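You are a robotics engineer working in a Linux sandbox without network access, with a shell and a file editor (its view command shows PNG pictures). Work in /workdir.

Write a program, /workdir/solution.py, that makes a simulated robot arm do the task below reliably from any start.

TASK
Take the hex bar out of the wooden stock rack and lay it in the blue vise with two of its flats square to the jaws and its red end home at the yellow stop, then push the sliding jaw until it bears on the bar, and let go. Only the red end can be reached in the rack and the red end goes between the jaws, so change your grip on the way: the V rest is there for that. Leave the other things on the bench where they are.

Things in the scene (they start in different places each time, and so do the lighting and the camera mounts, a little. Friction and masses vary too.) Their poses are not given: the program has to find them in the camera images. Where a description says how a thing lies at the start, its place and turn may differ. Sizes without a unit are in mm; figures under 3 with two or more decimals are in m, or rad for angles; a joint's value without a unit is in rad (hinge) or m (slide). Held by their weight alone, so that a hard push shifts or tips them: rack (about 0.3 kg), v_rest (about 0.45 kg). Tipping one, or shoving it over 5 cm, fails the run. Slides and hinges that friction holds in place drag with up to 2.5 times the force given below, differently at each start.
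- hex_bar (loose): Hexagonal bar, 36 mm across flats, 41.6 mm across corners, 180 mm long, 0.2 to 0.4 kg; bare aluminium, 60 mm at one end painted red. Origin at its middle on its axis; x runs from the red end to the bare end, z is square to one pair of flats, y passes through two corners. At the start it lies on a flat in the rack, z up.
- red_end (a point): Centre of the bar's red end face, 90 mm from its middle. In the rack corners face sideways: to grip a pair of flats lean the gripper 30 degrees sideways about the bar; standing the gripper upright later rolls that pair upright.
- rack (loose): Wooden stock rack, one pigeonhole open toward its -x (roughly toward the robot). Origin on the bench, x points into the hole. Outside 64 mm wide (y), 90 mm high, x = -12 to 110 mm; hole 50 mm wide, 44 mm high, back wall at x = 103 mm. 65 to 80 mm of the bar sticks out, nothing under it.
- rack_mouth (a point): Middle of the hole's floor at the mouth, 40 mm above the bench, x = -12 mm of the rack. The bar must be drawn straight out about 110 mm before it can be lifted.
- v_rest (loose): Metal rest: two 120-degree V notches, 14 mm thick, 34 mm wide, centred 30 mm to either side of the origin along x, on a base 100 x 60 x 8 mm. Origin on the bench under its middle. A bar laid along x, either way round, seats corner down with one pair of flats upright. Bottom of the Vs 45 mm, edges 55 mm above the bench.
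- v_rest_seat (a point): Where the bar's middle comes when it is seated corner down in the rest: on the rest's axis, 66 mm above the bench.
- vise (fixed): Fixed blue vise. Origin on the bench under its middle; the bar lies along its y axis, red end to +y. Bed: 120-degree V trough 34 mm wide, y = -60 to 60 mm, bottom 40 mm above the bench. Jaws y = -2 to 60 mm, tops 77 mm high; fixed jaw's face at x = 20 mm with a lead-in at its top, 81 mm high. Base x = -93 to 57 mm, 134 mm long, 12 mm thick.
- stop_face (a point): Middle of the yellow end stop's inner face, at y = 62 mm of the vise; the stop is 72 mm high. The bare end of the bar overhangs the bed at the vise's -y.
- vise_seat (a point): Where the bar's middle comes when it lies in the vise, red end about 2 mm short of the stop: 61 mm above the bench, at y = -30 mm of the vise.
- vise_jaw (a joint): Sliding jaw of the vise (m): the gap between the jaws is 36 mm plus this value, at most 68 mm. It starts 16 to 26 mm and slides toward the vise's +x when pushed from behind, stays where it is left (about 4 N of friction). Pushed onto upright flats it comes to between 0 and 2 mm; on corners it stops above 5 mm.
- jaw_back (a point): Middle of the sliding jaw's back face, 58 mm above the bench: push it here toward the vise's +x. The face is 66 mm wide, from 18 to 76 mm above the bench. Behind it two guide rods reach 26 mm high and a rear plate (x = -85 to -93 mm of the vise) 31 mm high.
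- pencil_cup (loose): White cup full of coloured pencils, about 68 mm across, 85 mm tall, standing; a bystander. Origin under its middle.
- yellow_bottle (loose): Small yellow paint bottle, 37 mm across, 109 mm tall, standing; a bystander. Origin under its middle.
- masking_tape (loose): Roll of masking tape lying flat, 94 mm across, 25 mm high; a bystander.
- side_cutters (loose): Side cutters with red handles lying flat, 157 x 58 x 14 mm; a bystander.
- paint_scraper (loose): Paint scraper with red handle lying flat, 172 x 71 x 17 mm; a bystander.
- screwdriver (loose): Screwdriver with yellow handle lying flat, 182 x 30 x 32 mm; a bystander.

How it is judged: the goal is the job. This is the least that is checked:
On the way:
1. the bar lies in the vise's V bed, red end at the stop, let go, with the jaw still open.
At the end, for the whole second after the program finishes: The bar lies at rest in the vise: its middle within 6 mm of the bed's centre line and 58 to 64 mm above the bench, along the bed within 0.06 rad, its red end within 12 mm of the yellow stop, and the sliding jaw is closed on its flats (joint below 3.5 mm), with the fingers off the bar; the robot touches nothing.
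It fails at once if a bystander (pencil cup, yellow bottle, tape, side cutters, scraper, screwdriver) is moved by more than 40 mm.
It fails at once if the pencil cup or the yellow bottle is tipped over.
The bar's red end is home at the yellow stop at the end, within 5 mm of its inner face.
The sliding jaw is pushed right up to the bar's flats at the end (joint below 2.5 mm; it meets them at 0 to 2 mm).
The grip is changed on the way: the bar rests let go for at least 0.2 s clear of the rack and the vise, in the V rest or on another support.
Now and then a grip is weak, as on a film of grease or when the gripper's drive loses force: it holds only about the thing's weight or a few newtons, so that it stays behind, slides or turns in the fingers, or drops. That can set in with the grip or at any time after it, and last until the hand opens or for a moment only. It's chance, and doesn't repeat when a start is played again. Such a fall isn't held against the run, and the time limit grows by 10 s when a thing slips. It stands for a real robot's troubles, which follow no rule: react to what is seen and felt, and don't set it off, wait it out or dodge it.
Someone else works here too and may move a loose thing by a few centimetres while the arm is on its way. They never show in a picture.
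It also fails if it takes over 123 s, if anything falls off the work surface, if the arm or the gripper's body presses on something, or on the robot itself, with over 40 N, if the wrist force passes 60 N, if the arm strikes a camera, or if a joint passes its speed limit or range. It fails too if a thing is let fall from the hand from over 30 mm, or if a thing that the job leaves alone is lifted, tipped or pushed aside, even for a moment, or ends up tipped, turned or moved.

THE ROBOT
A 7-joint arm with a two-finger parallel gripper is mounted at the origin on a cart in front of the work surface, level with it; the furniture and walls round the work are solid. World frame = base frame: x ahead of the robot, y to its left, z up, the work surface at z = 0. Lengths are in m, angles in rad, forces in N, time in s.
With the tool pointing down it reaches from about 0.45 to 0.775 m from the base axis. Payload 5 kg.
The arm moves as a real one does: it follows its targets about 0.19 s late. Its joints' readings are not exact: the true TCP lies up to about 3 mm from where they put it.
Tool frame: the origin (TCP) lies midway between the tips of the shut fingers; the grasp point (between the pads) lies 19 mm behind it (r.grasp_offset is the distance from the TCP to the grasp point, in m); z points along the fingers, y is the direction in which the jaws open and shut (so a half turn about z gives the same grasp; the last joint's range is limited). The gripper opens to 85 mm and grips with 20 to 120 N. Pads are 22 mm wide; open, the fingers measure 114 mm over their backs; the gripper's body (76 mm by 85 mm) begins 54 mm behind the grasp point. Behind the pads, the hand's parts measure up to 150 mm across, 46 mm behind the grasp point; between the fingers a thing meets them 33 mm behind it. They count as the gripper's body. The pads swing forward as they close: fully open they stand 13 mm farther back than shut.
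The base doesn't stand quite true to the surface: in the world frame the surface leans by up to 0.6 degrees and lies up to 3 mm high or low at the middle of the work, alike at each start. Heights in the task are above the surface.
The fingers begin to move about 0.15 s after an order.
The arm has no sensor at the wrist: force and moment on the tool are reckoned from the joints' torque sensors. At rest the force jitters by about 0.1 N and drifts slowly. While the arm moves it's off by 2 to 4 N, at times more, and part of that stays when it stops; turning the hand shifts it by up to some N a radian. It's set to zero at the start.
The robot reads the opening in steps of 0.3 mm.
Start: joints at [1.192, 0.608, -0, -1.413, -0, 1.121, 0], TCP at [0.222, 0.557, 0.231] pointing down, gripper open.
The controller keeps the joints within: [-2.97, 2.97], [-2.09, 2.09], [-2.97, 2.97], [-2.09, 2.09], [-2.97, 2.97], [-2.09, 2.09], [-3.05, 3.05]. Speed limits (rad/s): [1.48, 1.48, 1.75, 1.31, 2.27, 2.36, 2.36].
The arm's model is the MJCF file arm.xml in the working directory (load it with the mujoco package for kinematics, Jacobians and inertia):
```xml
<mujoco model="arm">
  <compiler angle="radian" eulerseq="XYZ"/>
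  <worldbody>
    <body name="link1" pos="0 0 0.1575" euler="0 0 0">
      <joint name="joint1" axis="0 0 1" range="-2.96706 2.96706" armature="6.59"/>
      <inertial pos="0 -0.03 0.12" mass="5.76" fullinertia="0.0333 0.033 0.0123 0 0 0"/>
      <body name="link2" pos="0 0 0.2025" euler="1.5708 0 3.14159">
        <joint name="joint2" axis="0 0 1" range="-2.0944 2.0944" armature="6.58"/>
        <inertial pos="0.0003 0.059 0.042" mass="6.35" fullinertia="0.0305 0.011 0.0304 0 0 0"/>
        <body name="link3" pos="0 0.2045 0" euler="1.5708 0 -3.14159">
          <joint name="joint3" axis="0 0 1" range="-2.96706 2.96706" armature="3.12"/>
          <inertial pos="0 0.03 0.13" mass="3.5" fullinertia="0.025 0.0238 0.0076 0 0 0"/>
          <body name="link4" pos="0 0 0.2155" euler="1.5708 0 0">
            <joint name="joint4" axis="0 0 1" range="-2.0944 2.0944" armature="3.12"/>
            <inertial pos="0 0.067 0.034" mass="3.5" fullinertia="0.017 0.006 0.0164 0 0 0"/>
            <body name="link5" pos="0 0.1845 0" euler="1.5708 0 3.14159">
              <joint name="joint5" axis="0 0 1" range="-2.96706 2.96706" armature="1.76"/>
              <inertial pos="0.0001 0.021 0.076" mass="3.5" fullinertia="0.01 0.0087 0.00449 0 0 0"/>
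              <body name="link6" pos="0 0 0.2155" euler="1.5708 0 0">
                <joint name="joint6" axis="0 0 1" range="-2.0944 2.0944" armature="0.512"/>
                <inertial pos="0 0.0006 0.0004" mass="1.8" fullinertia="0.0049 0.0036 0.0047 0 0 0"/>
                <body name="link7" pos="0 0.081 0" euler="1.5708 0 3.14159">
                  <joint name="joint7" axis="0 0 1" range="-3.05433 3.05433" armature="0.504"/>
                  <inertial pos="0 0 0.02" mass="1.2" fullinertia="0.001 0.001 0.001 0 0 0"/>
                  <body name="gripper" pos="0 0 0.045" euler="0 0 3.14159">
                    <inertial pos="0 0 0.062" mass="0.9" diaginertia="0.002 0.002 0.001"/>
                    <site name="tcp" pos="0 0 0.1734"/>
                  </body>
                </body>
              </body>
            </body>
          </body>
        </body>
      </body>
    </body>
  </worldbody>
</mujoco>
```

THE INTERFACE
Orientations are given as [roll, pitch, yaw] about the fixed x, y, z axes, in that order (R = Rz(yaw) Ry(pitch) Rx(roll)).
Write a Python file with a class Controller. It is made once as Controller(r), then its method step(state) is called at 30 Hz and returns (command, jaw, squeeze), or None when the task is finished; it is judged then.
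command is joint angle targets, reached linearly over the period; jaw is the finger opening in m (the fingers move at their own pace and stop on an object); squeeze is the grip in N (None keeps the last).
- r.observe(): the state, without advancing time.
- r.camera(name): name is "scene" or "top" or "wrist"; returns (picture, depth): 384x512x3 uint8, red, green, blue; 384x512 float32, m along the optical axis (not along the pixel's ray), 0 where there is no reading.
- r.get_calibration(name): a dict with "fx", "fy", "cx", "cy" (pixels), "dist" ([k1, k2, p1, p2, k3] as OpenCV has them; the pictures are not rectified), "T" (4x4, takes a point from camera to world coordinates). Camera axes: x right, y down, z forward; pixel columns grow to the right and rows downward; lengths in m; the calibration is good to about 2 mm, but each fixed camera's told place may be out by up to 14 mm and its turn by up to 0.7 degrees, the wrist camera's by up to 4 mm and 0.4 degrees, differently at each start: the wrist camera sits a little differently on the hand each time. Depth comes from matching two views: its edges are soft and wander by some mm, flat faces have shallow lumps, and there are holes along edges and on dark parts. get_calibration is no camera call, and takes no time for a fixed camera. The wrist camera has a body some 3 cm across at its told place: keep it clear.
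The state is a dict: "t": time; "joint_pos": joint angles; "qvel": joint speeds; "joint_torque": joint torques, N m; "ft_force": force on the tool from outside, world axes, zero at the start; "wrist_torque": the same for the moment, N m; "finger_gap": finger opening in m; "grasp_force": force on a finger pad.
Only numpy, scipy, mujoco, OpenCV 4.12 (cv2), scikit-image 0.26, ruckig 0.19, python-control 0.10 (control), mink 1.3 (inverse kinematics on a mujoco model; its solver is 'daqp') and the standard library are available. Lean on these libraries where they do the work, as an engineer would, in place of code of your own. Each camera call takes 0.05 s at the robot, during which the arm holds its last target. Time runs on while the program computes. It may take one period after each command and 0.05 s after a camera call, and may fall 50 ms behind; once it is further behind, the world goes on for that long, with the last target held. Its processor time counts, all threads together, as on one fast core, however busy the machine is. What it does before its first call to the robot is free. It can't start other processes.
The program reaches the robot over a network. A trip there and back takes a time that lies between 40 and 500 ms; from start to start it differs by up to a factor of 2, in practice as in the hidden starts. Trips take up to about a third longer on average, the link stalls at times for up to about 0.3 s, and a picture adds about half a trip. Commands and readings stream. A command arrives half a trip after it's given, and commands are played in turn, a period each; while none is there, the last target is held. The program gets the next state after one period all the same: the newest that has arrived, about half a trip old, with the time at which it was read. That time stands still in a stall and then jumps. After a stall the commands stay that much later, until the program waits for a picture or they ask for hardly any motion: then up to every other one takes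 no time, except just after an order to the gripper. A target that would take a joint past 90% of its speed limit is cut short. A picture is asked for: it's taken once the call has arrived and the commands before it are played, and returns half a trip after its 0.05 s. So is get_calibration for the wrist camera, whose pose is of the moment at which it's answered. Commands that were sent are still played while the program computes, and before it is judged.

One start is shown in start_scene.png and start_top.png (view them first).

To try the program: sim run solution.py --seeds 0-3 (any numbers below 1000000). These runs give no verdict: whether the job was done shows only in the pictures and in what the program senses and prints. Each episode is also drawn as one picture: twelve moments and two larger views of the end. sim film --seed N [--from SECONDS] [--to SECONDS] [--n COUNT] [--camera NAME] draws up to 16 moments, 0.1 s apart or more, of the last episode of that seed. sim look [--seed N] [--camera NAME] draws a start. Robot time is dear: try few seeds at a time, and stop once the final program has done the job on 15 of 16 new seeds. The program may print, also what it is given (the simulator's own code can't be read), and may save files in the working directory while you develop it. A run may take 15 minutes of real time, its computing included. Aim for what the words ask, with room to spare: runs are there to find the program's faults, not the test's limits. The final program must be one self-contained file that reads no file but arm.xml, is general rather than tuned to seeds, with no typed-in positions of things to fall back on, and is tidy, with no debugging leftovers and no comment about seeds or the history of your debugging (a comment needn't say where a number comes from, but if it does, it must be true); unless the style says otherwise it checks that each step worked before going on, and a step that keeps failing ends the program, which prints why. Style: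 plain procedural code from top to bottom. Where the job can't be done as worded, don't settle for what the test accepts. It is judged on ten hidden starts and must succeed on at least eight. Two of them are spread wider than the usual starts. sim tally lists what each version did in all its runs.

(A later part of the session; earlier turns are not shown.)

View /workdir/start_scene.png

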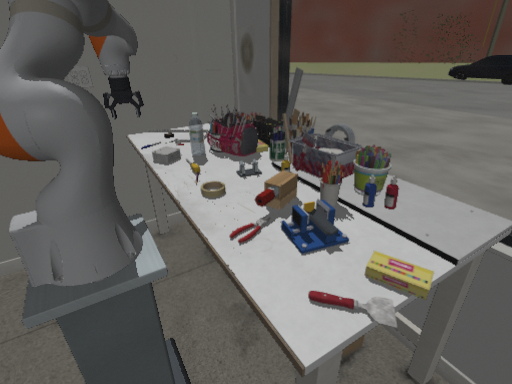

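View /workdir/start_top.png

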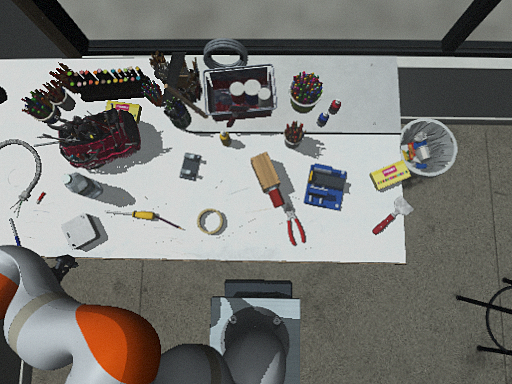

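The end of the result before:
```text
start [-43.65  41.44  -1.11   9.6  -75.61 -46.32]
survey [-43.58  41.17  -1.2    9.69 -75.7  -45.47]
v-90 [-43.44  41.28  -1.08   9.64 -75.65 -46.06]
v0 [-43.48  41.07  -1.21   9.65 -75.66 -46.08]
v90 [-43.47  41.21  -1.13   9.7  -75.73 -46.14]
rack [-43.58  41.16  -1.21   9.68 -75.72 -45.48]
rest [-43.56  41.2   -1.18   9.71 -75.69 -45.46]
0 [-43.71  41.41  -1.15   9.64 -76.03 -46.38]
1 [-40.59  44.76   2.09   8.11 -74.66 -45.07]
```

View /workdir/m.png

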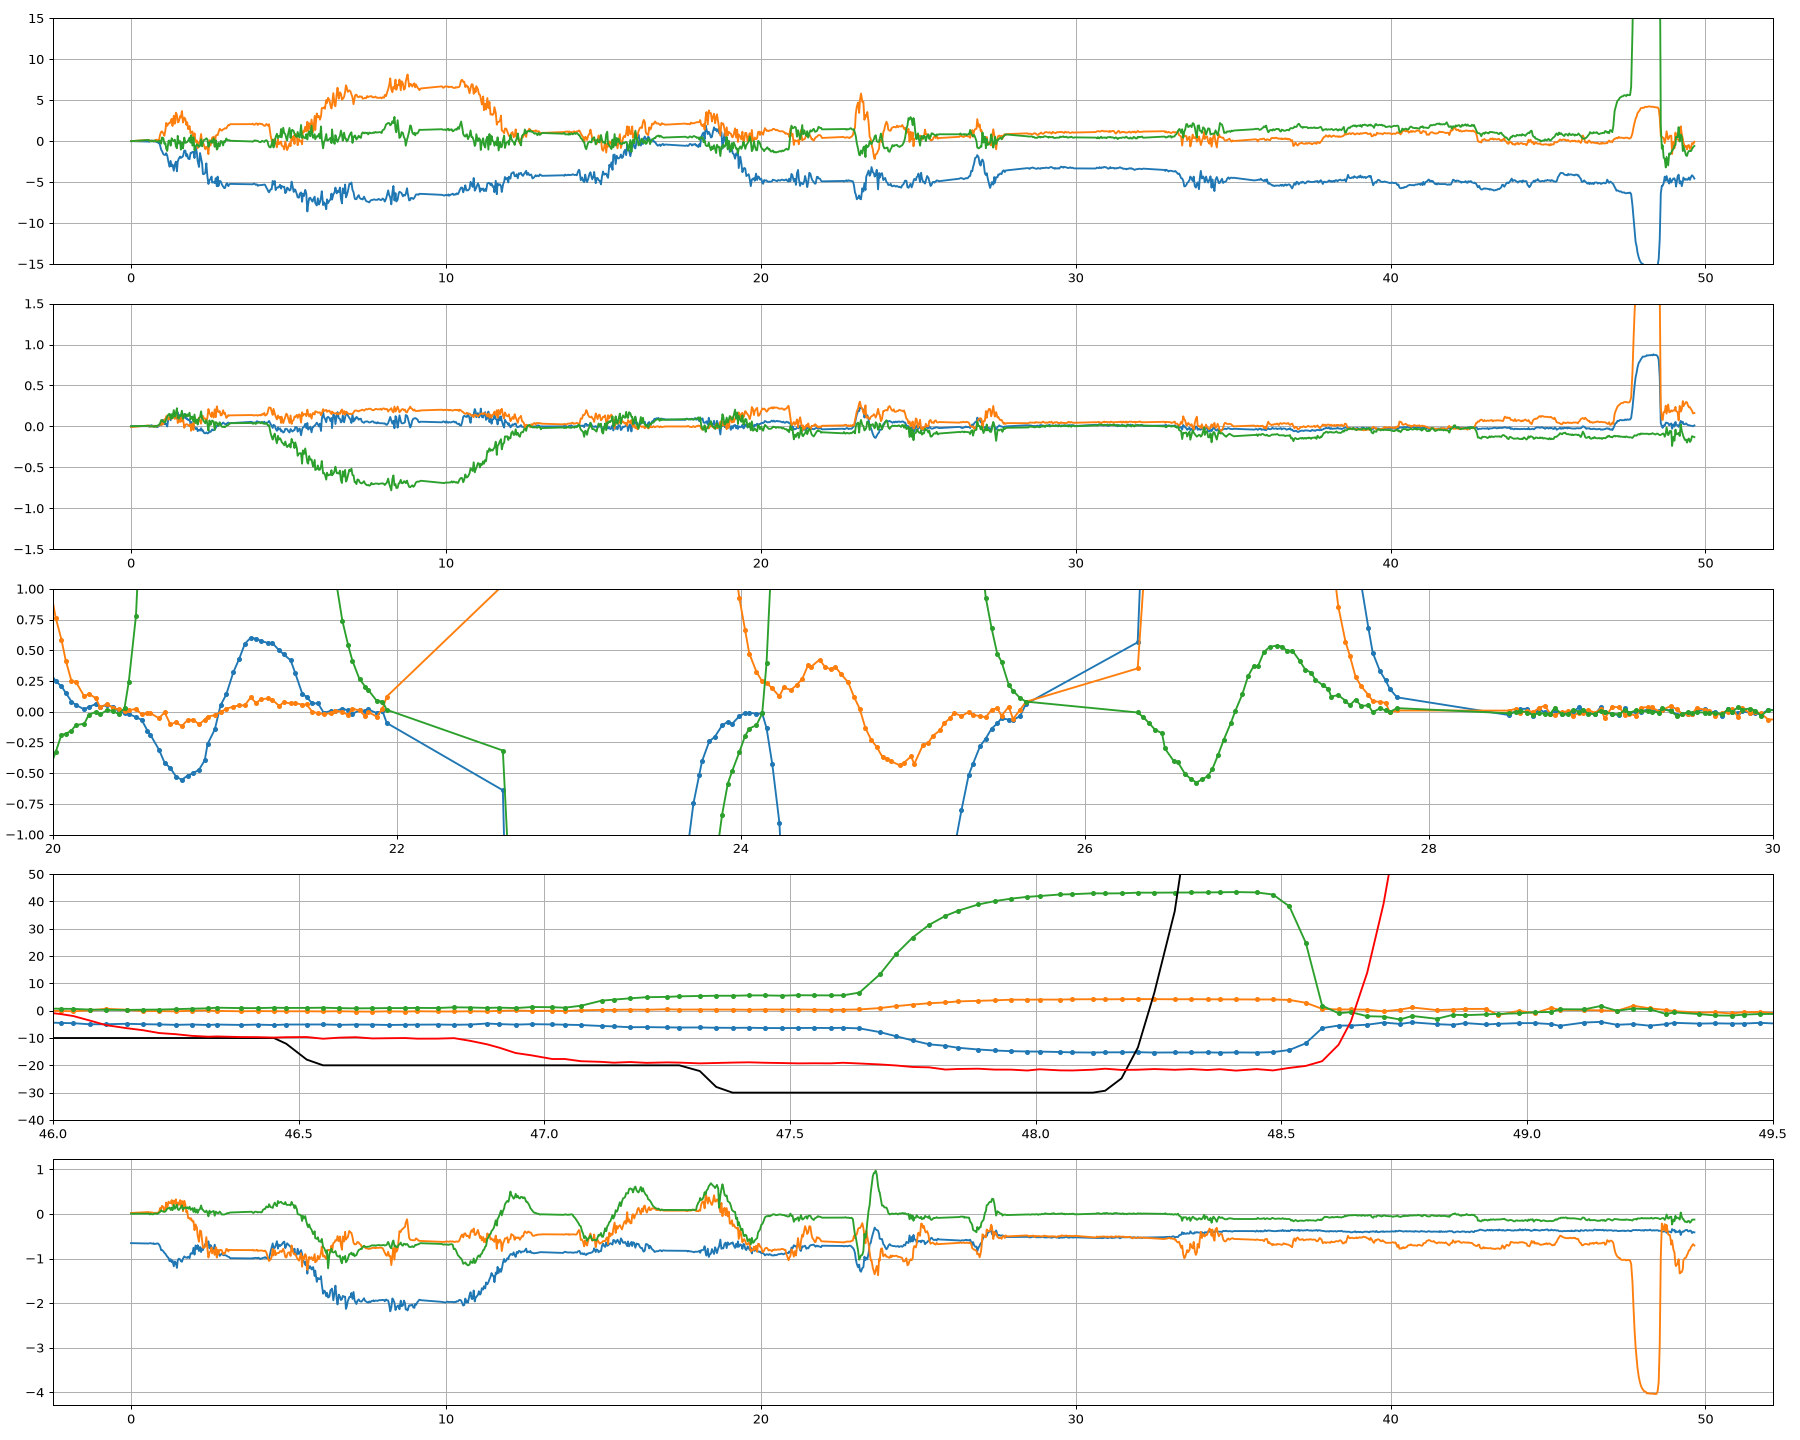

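```bash
cd /workdir; cat > solution.py <<'E'
"""Move the hex bar from the stock rack, by way of the V rest, into the vise and close the jaw.

Everything is measured with the wrist camera, by fitting solid models to its depth pictures.
The job (do_job, at the bottom) is a generator that yields one command per control period.
Poses are 4x4 matrices in world coordinates, lengths are in m, except in the solids (mm).
"""
from itertools import product
from types import SimpleNamespace

import cv2
import mink
import mujoco
import numpy as np
from numpy.linalg import inv, norm
from ruckig import InputParameter, Ruckig, Trajectory
from scipy.interpolate import CubicSpline
from scipy.optimize import least_squares
from scipy.spatial.transform import Rotation

MM = 0.001
DEG = np.pi / 180
PERIOD = 1 / 30

JOINT_RANGE = np.array([2.95, 2.07, 2.95, 2.07, 2.95, 2.07, 3.0])
JOINT_SPEED = 0.7 * np.array([1.48, 1.48, 1.75, 1.31, 2.27, 2.36, 2.36])
REACH = 0.775

FULL_OPEN = 0.085
GRIP_OPEN = 0.062
RELEASE_OPEN = 0.054
SQUEEZE = 100.0

HALF_BAR = 0.090
RED_LENGTH = 0.060
RACK_MOUTH = -0.012
REST_SEAT = 0.0658
VISE_SEAT = np.array([0.0, -0.030, 0.0608])
STOP_FACE = 0.062
JAW_BACK = -0.040          # vise x of the sliding jaw's back face when its joint is at 0
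PAD_HALF_WIDTH = 0.011
PALM_EDGE = -0.0746        # tool z at which the palm's outline crosses the plane of the pads' sides

MAX_GRIPS = 8


class JobFailed(Exception):
    """A step kept failing; the message says which."""


# ---------------------------------------------------------------- poses and solids

def shift(x=0.0, y=0.0, z=0.0):
    pose = np.eye(4)
    pose[:3, 3] = x, y, z
    return pose


def turn(x=0.0, y=0.0, z=0.0):
    """Pose of a rotation vector."""
    pose = np.eye(4)
    pose[:3, :3] = Rotation.from_rotvec([x, y, z]).as_matrix()
    return pose


def apply(pose, points):
    return points @ pose[:3, :3].T + pose[:3, 3]


def rotation_between(a, b):
    return Rotation.from_matrix(a[:3, :3].T @ b[:3, :3]).as_rotvec()


def line(start, end, spacing):
    """Evenly spaced poses from start to end, both included."""
    rotation, offset = rotation_between(start, end), end[:3, 3] - start[:3, 3]
    count = int(max(norm(offset), 0.15 * norm(rotation)) / spacing) + 2
    return [shift(*(a * offset)) @ start @ turn(*(a * rotation)) for a in np.linspace(0, 1, count)]


def box(x0, x1, y0, y1, z0, z1, *cuts):
    """Convex part given in mm, as rows (normal, offset) of half spaces normal . p <= offset."""
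    planes = np.array([(-1, 0, 0, -x0), (1, 0, 0, x1), (0, -1, 0, -y0), (0, 1, 0, y1),
                       (0, 0, -1, -z0), (0, 0, 1, z1), *cuts], float)
    planes[:, 3] *= MM
    return planes / norm(planes[:, :3], axis=1, keepdims=True)


def distance(solid, points):
    """Signed distance (a lower bound near edges) from points to a solid, a list of convex parts."""
    return np.min([(part[:, :3] @ points.T - part[:, 3:]).max(0) for part in solid], axis=0)


def cast_rays(solid, origins, directions):
    """Ray parameter at which each ray enters the solid, inf where it misses."""
    nearest = np.inf
    for part in solid:
        slope = part[:, :3] @ np.atleast_2d(directions).T + 1e-12
        crossing = (part[:, 3:] - part[:, :3] @ np.atleast_2d(origins).T) / slope
        enter = np.where(slope < 0, crossing, 0).max(0)
        leave = np.where(slope > 0, crossing, np.inf).min(0)
        nearest = np.minimum(nearest, np.where(enter < leave, enter, np.inf))
    return nearest


V_SLOPE = np.tan(30 * DEG)
PRISM = [np.array([(0, np.sin(a), np.cos(a), 0.018) for a in np.arange(6) * 60 * DEG])]
BAR = [np.vstack([PRISM[0], (1, 0, 0, HALF_BAR), (-1, 0, 0, HALF_BAR)])]
RACK = [box(-12, 110, -32, 32, -20, 90)]
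REST = [box(-50, 50, -30, 30, -20, 8)] + [
    box(x - 7, x + 7, -17, 17, 0, 55, (0, side * V_SLOPE, 1, 45)) for x in (-30, 30) for side in (-1, 1)]
VISE_BODY = [
    box(-93, 57, -67, 67, -20, 12),                        # base
    box(-17, 17, -60, 60, 0, 50, (V_SLOPE, 0, 1, 40)),     # bed
    box(-17, 17, -60, 60, 0, 50, (-V_SLOPE, 0, 1, 40)),
    box(20, 47, -2, 60, 0, 75.5),                          # fixed jaw
    box(20, 29, -2, 60, 0, 82, (-2, 0, 1, 33)),            # lead-in
    box(-17, 17, 62, 68, 0, 72),                           # stop
    box(-93, -85, -4, 60, 0, 31)]                          # rear plate


def sliding_jaw(joint):
    return [box((JAW_BACK - joint) / MM, -16 - joint / MM, -3, 61, 18, 76)]


def hand_solid(gap):
    """The hand in the tool frame; all but the fingertips are drawn some mm too large."""
    half, back = gap / 2 / MM, 13 * (gap / FULL_OPEN) ** 2.2
    return [box(-11, 11, half, half + 14, -50 - back, -back),
            box(-11, 11, -half - 14, -half, -50 - back, -back),
            box(-18, 18, -half - 37, half + 37, -80, -41 - back),
            box(-24, 24, -half / 3 - 66, half / 3 + 66, -115, -62),
            box(-42, 42, -47, 47, -180, -69),
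            box(35, 110, -35, 15, -170, -118),             # camera
            box(-75, 75, -75, 75, -380, -175)]             # wrist


def moved(solid, pose):
    """The solid placed at a pose."""
    parts = []
    for part in solid:
        normals = part[:, :3] @ pose[:3, :3].T
        parts.append(np.c_[normals, part[:, 3] + normals @ pose[:3, 3]])
    return parts


# ---------------------------------------------------------------- kinematics

MODEL = mujoco.MjModel.from_xml_path("arm.xml")
MODEL.jnt_range[:] = np.c_[-JOINT_RANGE, JOINT_RANGE]
ARM = mink.Configuration(MODEL)
LIMITS = [mink.ConfigurationLimit(MODEL)]
TOOL_TASK = mink.FrameTask("tcp", "site", position_cost=1.0, orientation_cost=0.5, lm_damping=0.1)
ELBOW_TASK = mink.PostureTask(MODEL, cost=[0, 0, 0.003, 0, 0, 0, 0])
ELBOW_TASK.set_target(np.zeros(7))


def tool_pose(q):
    ARM.update(q)
    return ARM.get_transform_frame_to_world("tcp", "site").as_matrix()


def solve_joints(pose, seed=None):
    """Elbow-up joint angles for a tool pose, or None if it is out of reach."""
    if seed is None:
        bearing = np.arctan2(pose[1, 3], pose[0, 3])
        twist = (bearing - np.arctan2(pose[1, 0], pose[0, 0]) + np.pi) % (2 * np.pi) - np.pi
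        seed = np.array([bearing, 0.7, 0, -1.5, 0, 0.94, np.clip(twist, -2.9, 2.9)])
    ARM.update(seed)
    TOOL_TASK.set_target(mink.SE3.from_matrix(pose))
    for _ in range(25):
        step = mink.solve_ik(ARM, [TOOL_TASK, ELBOW_TASK], 1.0, "daqp", damping=1e-8, limits=LIMITS)
        ARM.integrate_inplace(step, 1.0)
        if np.abs(step).max() < 1e-4:
            break
    return ARM.q if norm(TOOL_TASK.compute_error(ARM)) < 2e-4 else None


def solve_line(q, goal):
    """Joint path that takes the tool straight from q to the goal, or None."""
    path = [q]
    for pose in line(tool_pose(q), goal, 0.015)[1:]:
        q = solve_joints(pose, path[-1])
        if q is None or np.abs(q - path[-1]).max() > 0.4:
            return None
        path.append(q)
    return np.array(path)


# ---------------------------------------------------------------- pictures

def pixel_rays(calibration):
    """Camera-frame ray (z = 1) of every pixel."""
    matrix = np.array([[calibration["fx"], 0, calibration["cx"]],
                       [0, calibration["fy"], calibration["cy"]], [0, 0, 1]])
    pixels = np.dstack(np.meshgrid(np.arange(512.0), np.arange(384.0))).reshape(-1, 1, 2)
    flat = cv2.undistortPoints(pixels, matrix, np.asarray(calibration["dist"])).reshape(384, 512, 2)
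    return matrix, np.dstack([flat, np.ones((384, 512))])


def correct_mount(mount, rays, depth):
    """Shift the told camera mount until the fully open hand is seen where it is known to be."""
    directions = rays @ mount[:3, :3].T
    x, y, z = np.moveaxis(directions * depth[..., None] + mount[:3, 3], 2, 0)
    pads = (depth > 0) & (z > -0.046) & (z < -0.024)
    inner_faces = [y[pads & (np.abs(x) < 0.006) & (np.abs(y - side * FULL_OPEN / 2) < 0.008)] for side in (-1, 1)]
    if min(map(len, inner_faces)) < 20:
        raise JobFailed("the wrist camera does not see the finger pads")
    middle = np.mean([np.median(face) for face in inner_faces])
    side = np.median(x[pads & (x > 0.003) & (np.abs(np.abs(y - middle) - 0.0465) < 0.002)])
    z_in_plane = mount[2, 3] + directions[..., 2] * (side - mount[0, 3]) / directions[..., 0]
    palm = (depth > 0) & (np.abs(x - side) < 0.0025) & (np.abs(y - middle) < 0.014) & (z < -0.05)
    edge = np.median(np.where(palm, z_in_plane, -1).max(0)[palm.sum(0) > 5])
    return shift(PAD_HALF_WIDTH - side, -middle, PALM_EDGE - edge) @ mount


def fit_bench(points):
    """Frame with its xy plane in the work surface."""
    points = points[(norm(points[:, :2], axis=1) < REACH) & (np.abs(points[:, 2]) < 0.015)][::5]
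    if len(points) < 200:
        raise JobFailed("the wrist camera does not see the bench")
    terms = np.c_[points[:, :2], np.ones(len(points))]
    plane = np.array([0, 0, np.median(points[:, 2])])
    for gate in (6, 4, 3, 2, 1.5):
        near = np.abs(terms @ plane - points[:, 2]) < gate * MM
        plane = np.linalg.lstsq(terms[near], points[near, 2], rcond=None)[0]
    return shift(z=plane[2]) @ turn(plane[1], -plane[0], 0)


def make_view(robot, picture, depth, tool, gap):
    """Turn a wrist picture into world points, leaving out the hand and the smear at depth edges."""
    camera = tool @ robot.mount
    kernel = np.ones((3, 3), np.uint8)
    spread = cv2.dilate(depth, kernel) - cv2.erode(np.where(depth > 0, depth, np.float32(9)), kernel)
    sharp = (depth > 0) & (spread < 0.03 * depth)
    colour = picture.astype(np.float32)
    red = colour[..., 0] > 1.7 * np.maximum(colour[..., 1], colour[..., 2]) + 4
    points = apply(camera, robot.rays[sharp] * depth[sharp, None])
    bench = fit_bench(points)
    height = apply(inv(bench), points)[:, 2]
    keep = (height > -0.01) & (norm(points[:, :2], axis=1) < REACH + 0.2)
    close = keep & (depth[sharp] < 0.18)
    keep[close] = distance(hand_solid(gap), apply(inv(tool), points[close])) > 0.002
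    raised = keep & (height > 0.005)
    return SimpleNamespace(camera=camera, tool=tool, depth=depth, red=red, bench=bench, rays=robot.rays,
                           surface=points[keep], points=points[raised], red_points=points[raised & red[sharp]])


def update_obstacles(robot, view, bar):
    """Replace the obstacle points that the view covers with those it shows, all but the bar."""
    local = apply(inv(view.camera), robot.obstacles)
    pixel = np.round(local @ robot.matrix.T / np.maximum(local[:, 2:], 1e-3)).astype(int)
    inside = (local[:, 2] > 0.05) & (pixel[:, 0] >= 0) & (pixel[:, 0] < 512) & (pixel[:, 1] >= 0) & (pixel[:, 1] < 384)
    depth = cv2.medianBlur(view.depth, 5)
    covered = np.zeros(len(local), bool)
    covered[inside] = depth[pixel[inside, 1], pixel[inside, 0]] > local[inside, 2] - 0.008
    points = np.vstack([view.points, robot.obstacles[~covered]])
    cells = np.floor(points / 0.004).astype(np.int64) @ [1, 1 << 12, 1 << 24]
    points = points[np.unique(cells, return_index=True)[1]]
    if bar is not None:
        points = points[distance(BAR, apply(inv(bar), points)) > 0.005]
    robot.obstacles = points


# ---------------------------------------------------------------- finding things

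def thin_out(points, count):
    return points[::len(points) // count + 1]


def fit_solid(offsets, start, points, gates):
    """Parameters that bring offsets(parameters, points) to zero, on ever closer points; None if too few."""
    parameters = np.array(start, float)
    for gate in gates:
        near = thin_out(points[np.abs(offsets(parameters, points)) < gate * MM], 1500)
        if len(near) < 40:
            return None
        parameters = least_squares(lambda p: offsets(p, near) / MM, parameters, loss="soft_l1",
                                   f_scale=gate / 5, x_scale="jac", ftol=1e-4, max_nfev=12).x
    return parameters


def compare_with_view(view, solid, pose, stride=2):
    """For the pixels that should show the solid: where they hit it, their depth excess, their redness."""
    camera = inv(pose) @ view.camera
    depth = view.depth[::stride, ::stride].ravel()
    directions = view.rays[::stride, ::stride].reshape(-1, 3) @ camera[:3, :3].T
    off_axis = norm(np.cross(directions, camera[:3, 3]), axis=1) / norm(directions, axis=1)
    pixels = np.flatnonzero((depth > 0) & (off_axis < 0.16))
    expected = cast_rays(solid, camera[:3, 3], directions[pixels])
    pixels, expected = pixels[np.isfinite(expected)], expected[np.isfinite(expected)]
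    hits = camera[:3, 3] + directions[pixels] * expected[:, None]
    return hits, depth[pixels] - expected, view.red[::stride, ::stride].ravel()[pixels]


def depth_tolerance(view, pose):
    return 0.002 + 0.008 * norm(pose[:3, 3] - view.camera[:3, 3])


def agreement(view, solid, pose):
    """Share of the solid's unhidden raised surface that the view confirms; 0 if little of it shows."""
    hits, excess, _ = compare_with_view(view, solid, pose)
    excess = excess[hits[:, 2] > 0.02]
    tolerance = depth_tolerance(view, pose)
    confirmed = np.sum(np.abs(excess) < tolerance)
    return confirmed / np.sum(excess > -tolerance) if confirmed > max(15, 0.25 * len(excess)) else 0.0


def fit_on_bench(view, solid, guess, gates=(10, 5, 2.5)):
    """Pose of a solid standing on the bench near the guess, or None if the view does not bear it out."""
    local = inv(view.bench) @ guess
    start = view.bench @ shift(local[0, 3], local[1, 3]) @ turn(z=np.arctan2(local[1, 0], local[0, 0]))
    points = apply(inv(start), view.points)
    points = thin_out(points[norm(points[:, :2], axis=1) < 0.13], 12000)
    fit = fit_solid(lambda p, near: distance(solid, apply(turn(z=-p[2]) @ shift(-p[0], -p[1]), near)),
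                    np.zeros(3), points, gates)
    if fit is None:
        return None
    pose = start @ shift(fit[0], fit[1]) @ turn(z=fit[2])
    return pose if agreement(view, solid, pose) > 0.6 else None


def search_on_bench(view, solid, headings, centre=(0, 0), radius=REACH + 0.05):
    """Look for a solid within a circle by matching its top view against a height map."""
    cell, half = 0.004, 30
    corner = np.asarray(centre) - radius - half * cell
    corner[0] = max(corner[0], 0.2)
    shape = tuple(((np.asarray(centre) + radius - corner) / cell).astype(int) + half)
    points = apply(inv(view.bench), view.surface)
    index = np.round((points[:, :2] - corner) / cell).astype(int)
    inside = np.all((index >= 0) & (index < shape), axis=1)
    heights = np.full(shape, -1, np.float32)
    np.maximum.at(heights, tuple(index[inside].T), points[inside, 2].astype(np.float32))
    known = (heights > -1).astype(np.float32)
    heights = np.clip(heights, 0, 0.12)
    places = np.moveaxis(np.indices(np.array(shape) - 2 * half) + half, 0, 2) * cell + corner
    allowed = norm(places - centre, axis=2) < radius
    grid = np.c_[(np.indices((2 * half + 1,) * 2).reshape(2, -1).T - half) * cell, np.ones((2 * half + 1) ** 2)]

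    misfits = []
    for heading in headings:
        top = np.maximum(1 - cast_rays(solid, apply(turn(z=-heading), grid), np.array([0, 0, -1.0])), 0)
        top = top.reshape(2 * half + 1, -1).astype(np.float32)
        mask = cv2.dilate((top > 0).astype(np.float32), np.ones((5, 5), np.uint8))
        seen = cv2.matchTemplate(known, top ** 2, cv2.TM_CCORR)
        error = (cv2.matchTemplate(heights ** 2, mask, cv2.TM_CCORR) + seen
                 - 2 * cv2.matchTemplate(heights, top, cv2.TM_CCORR))
        misfits.append(np.where(allowed & (seen > 0.3 * np.sum(top ** 2)), error / (seen + 1e-9), np.inf))
    misfits = np.array(misfits)
    for _ in range(4):
        k, i, j = np.unravel_index(np.argmin(misfits), misfits.shape)
        if misfits[k, i, j] > 0.6:
            break
        pose = fit_on_bench(view, solid, view.bench @ shift(*places[i, j]) @ turn(z=headings[k]))
        if pose is not None:
            return pose
        misfits[:, norm(places - places[i, j], axis=2) < 0.03] = np.inf
    return None


def refind_on_bench(view, solid, last):
    """Pose of a loose thing that may have been moved since it was last seen, or None."""
    heading = np.arctan2(last[1, 0], last[0, 0])
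    return search_on_bench(view, solid, heading + np.arange(-30, 31, 10) * DEG, last[:2, 3], 0.08)


def measure_jaw(view, vise):
    """Joint value of the sliding jaw, from the place of its top and its faces."""
    points = apply(inv(vise), view.points)
    points = points[(np.abs(points[:, 1] - 0.029) < 0.027) & (points[:, 2] > 0.073) & (points[:, 2] < 0.080)
                    & (points[:, 0] < -0.014) & (points[:, 0] > -0.08)]
    if len(points) < 50:
        raise JobFailed("the sliding jaw cannot be seen")
    return JAW_BACK - np.percentile(points[:, 0], 1)


def fit_bar(view, guess, gates=(8, 4, 2)):
    """Pose of the bar near the guess and the number of pixels that confirm it; (None, 0) if not there."""
    points = apply(inv(guess), view.points)
    points = points[(np.abs(points[:, 0]) < HALF_BAR - 0.004) & (norm(points[:, 1:], axis=1) < 0.04)]
    fit = fit_solid(lambda p, near: distance(PRISM, apply(inv(shift(0, *p[:2]) @ turn(*p[2:])), near)),
                    np.zeros(5), points, gates)
    if fit is None:
        return None, 0
    pose = guess @ shift(0, *fit[:2]) @ turn(*fit[2:])

    # Slide the bar along its axis to where its ends and its paint explain the picture best.
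    hits, excess, red = compare_with_view(view, PRISM, pose, stride=1)
    tolerance = depth_tolerance(view, pose)
    on_bar, seen_past = np.abs(excess) < tolerance, excess > 2 * tolerance
    slides = np.arange(-0.06, 0.06, 0.00025)

    def count(pixels, start, end):
        along = np.sort(hits[pixels, 0])
        return np.searchsorted(along, slides + end) - np.searchsorted(along, slides + start)

    paint = RED_LENGTH - HALF_BAR
    confirmed = count(on_bar & red, -HALF_BAR, paint) + count(on_bar & ~red, paint, HALF_BAR)
    refuted = count(on_bar | seen_past, -HALF_BAR, HALF_BAR) - confirmed
    best = np.argmax(confirmed - refuted)
    area = confirmed[best] * (norm(pose[:3, 3] - view.camera[:3, 3]) * (view.rays[0, 1, 0] - view.rays[0, 0, 0])) ** 2
    if area < 0.0008 or refuted[best] > 0.3 * confirmed[best]:
        return None, 0
    return pose @ shift(slides[best]), confirmed[best] - refuted[best]


def search_bar(view):
    """Look for the bar in any attitude, starting from the patches of red that stand off the bench."""
    red = view.red_points[apply(inv(view.bench), view.red_points)[:, 2] > 0.022]
    red = thin_out(red[norm(red[:, :2], axis=1) < REACH + 0.07], 1200)
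    attitudes = [turn(z=heading * DEG) @ turn(y=slope * DEG)
                 for heading in range(0, 360, 8) for slope in range(-80, 81, 8)]
    best, best_score = None, 0
    for _ in range(3):
        if len(red) < 15:
            break
        neighbours = norm(red[:, None] - red, axis=2) < 0.04
        patch = neighbours[np.argmax(neighbours.sum(1))]
        centre, red = red[patch].mean(0), red[~patch]
        sight = centre - view.camera[:3, 3]
        centre = centre + 0.015 * sight / norm(sight)
        near = thin_out(view.points[norm(view.points - centre, axis=1) < 0.15], 1500) - centre
        along = near @ np.array([attitude[:3, 0] for attitude in attitudes]).T
        across = np.sqrt(np.maximum(np.sum(near ** 2, axis=1, keepdims=True) - along ** 2, 0))
        votes = np.sum((along > 0) * ((across < 0.024) - 3.0 * (across < 0.010)), axis=0)
        for _ in range(2):
            k = np.argmax(votes)
            for roll in (0, 30 * DEG):
                guess = shift(*centre) @ attitudes[k] @ shift(HALF_BAR - RED_LENGTH / 2) @ turn(x=roll)
                pose, score = fit_bar(view, guess, gates=(12, 7, 4, 2))
                if score > best_score:
                    best, best_score = pose, score
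            votes[[attitude[:3, 0] @ attitudes[k][:3, 0] > 0.9 for attitude in attitudes]] = -np.inf
        if best is not None:
            break
    return best


def find_bar(view, guess):
    """Pose of the bar, tried first where it is expected; None if the view does not show it."""
    pose = fit_bar(view, guess)[0]
    return search_bar(view) if pose is None else pose
E
cat > t1.py <<'E'
import pickle,time,numpy as np,solution as S
from solution import *
np.set_printoptions(precision=2,suppress=True)
pics,log=pickle.load(open('d/q_2.pkl','rb'));D={p[0]:p for p in pics}
_,(im,dep),cal,st,st2=D['start']
rb=SimpleNamespace();rb.matrix,rb.rays=pixel_rays(cal);m=inv(tool_pose(st2['joint_pos']))@cal['T'];rb.mount=correct_mount(m,rb.rays,dep);print((rb.mount-m)[:3,3]*1e3)
rb.obstacles=np.zeros((0,3))
def V(n):
    _,(im,dep),cal,st,st2=D[n];return make_view(rb,im,dep,tool_pose(st2['joint_pos']),.085)
def sh(p): return None if p is None else np.r_[p[:3,3]*1e3,Rotation.from_matrix(p[:3,:3]).as_euler('xyz',degrees=True)]
def T(f,*a):
    t=time.process_time();r=f(*a);print('  ',f.__name__,round(time.process_time()-t,3));return r
if __name__=='__main__':
  v=T(V,'survey');VISE=VISE_BODY+sliding_jaw(.021)
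  T(update_obstacles,rb,v,None);print(len(rb.obstacles))
  vise=T(search_on_bench,v,VISE,np.arange(-90,91,10)*DEG);rack=T(search_on_bench,v,RACK,np.arange(-90,91,10)*DEG);rest=T(search_on_bench,v,REST,np.arange(-90,90,10)*DEG)
  for p,s in((vise,VISE),(rack,RACK),(rest,REST)):print(sh(p),agreement(v,s,p))
  for n in['v-90','v0','v90','rack']:
    v=V(n);p=T(fit_on_bench,v,VISE_BODY,vise);print(n,sh(p),agreement(v,VISE_BODY,p),measure_jaw(v,p))
  for n in['rest','shut']:
    v=V(n);p=T(refind_on_bench,v,REST,rest);print(n,sh(p),p is not None and agreement(v,REST,p))
  for n in['survey','rack','v0']:
    v=V(n);p=T(refind_on_bench,v,RACK,rack);print(n,sh(p));b,sc=T(fit_bar,v,rack@shift(.006,0,.058));print(sh(b),sc,sh(T(search_bar,v)))
  import matplotlib; matplotlib.use('Agg'); import matplotlib.pyplot as plt
  fig,ax=plt.subplots(2,1,figsize=(18,20))
  for n in['v-90','v0','v90']:
    v=V(n);p=fit_on_bench(v,VISE_BODY,vise);P=apply(inv(p),v.points)*1e3;Q=P[(abs(P[:,1]-29)<25)&(abs(P[:,0]+15)<90)];ax[0].scatter(Q[:,0],Q[:,2],s=2);Q=P[(abs(P[:,1])<90)&(abs(P[:,0]+15)<90)&(P[:,2]>70)];ax[1].scatter(Q[:,0],Q[:,1],s=2)
  for a in ax:a.set_aspect(1);a.set_xticks(range(-100,70,5));a.grid()
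  plt.tight_layout();plt.savefig('m.png',dpi=80)
E
OMP_NUM_THREADS=1 OPENBLAS_NUM_THREADS=1 python t1.py
```

View /workdir/m.png

```text
[1.4  1.11 1.01]
   V 0.046
   update_obstacles 0.004
5931
   search_on_bench 0.201
   search_on_bench 0.123
   search_on_bench 0.136
[575.07 208.12   1.54   0.45   0.38   1.63] 0.9137931034482759
[603.96  66.3    0.26   0.48   0.34   6.77] 0.9001512859304085
[ 668.07 -162.13   -1.93    0.56    0.2    22.39] 0.8641304347826086
   fit_on_bench 0.049
v-90 [578.2  208.84   1.34   0.57   0.12   1.67] 0.9410852713178295 0.01769093190842233
   fit_on_bench 0.062
v0 [577.43 210.15   1.2    0.54   0.37   1.73] 0.9492647058823529 0.016499429345715917
   fit_on_bench 0.048
v90 [576.57 209.54   1.37   0.3    0.34   1.41] 0.9313304721030042 0.017778924276374883
   fit_on_bench 0.044
rack [576.27 208.6    1.29   0.5    0.38   1.34] 0.9284116331096197 0.016670685331945878
   refind_on_bench 0.139
rest [ 667.95 -162.44   -1.99    0.56    0.21   22.53] 0.9323467230443975
   refind_on_bench 0.144
shut [ 667.65 -162.61   -2.47    0.56    0.25   20.77] 0.961038961038961
   refind_on_bench 0.115
survey [604.16  67.02   0.26   0.48   0.35   6.23]
   fit_bar 0.042
   search_bar 0.586
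[615.88  68.47  57.55   0.37   0.55   4.78] 1014 [619.48  65.72  68.93  26.48  -8.08   1.28]
   refind_on_bench 0.119
rack [597.92  66.11  -0.07   0.52   0.35   4.59]
   fit_bar 0.084
   search_bar 0.771
[617.37  68.62  57.82   0.42   0.05   4.57] 2466 [620.12  71.58  68.94 -29.04  -8.1    7.42]
   refind_on_bench 0.12
v0 [600.39  68.04  -0.27   0.56   0.33   5.36]
   fit_bar 0.048
   search_bar 0.482
[618.59  68.94  57.65   0.36   0.17   4.63] 3340 [618.74  81.57  66.95  60.32  -7.43  13.19]
```

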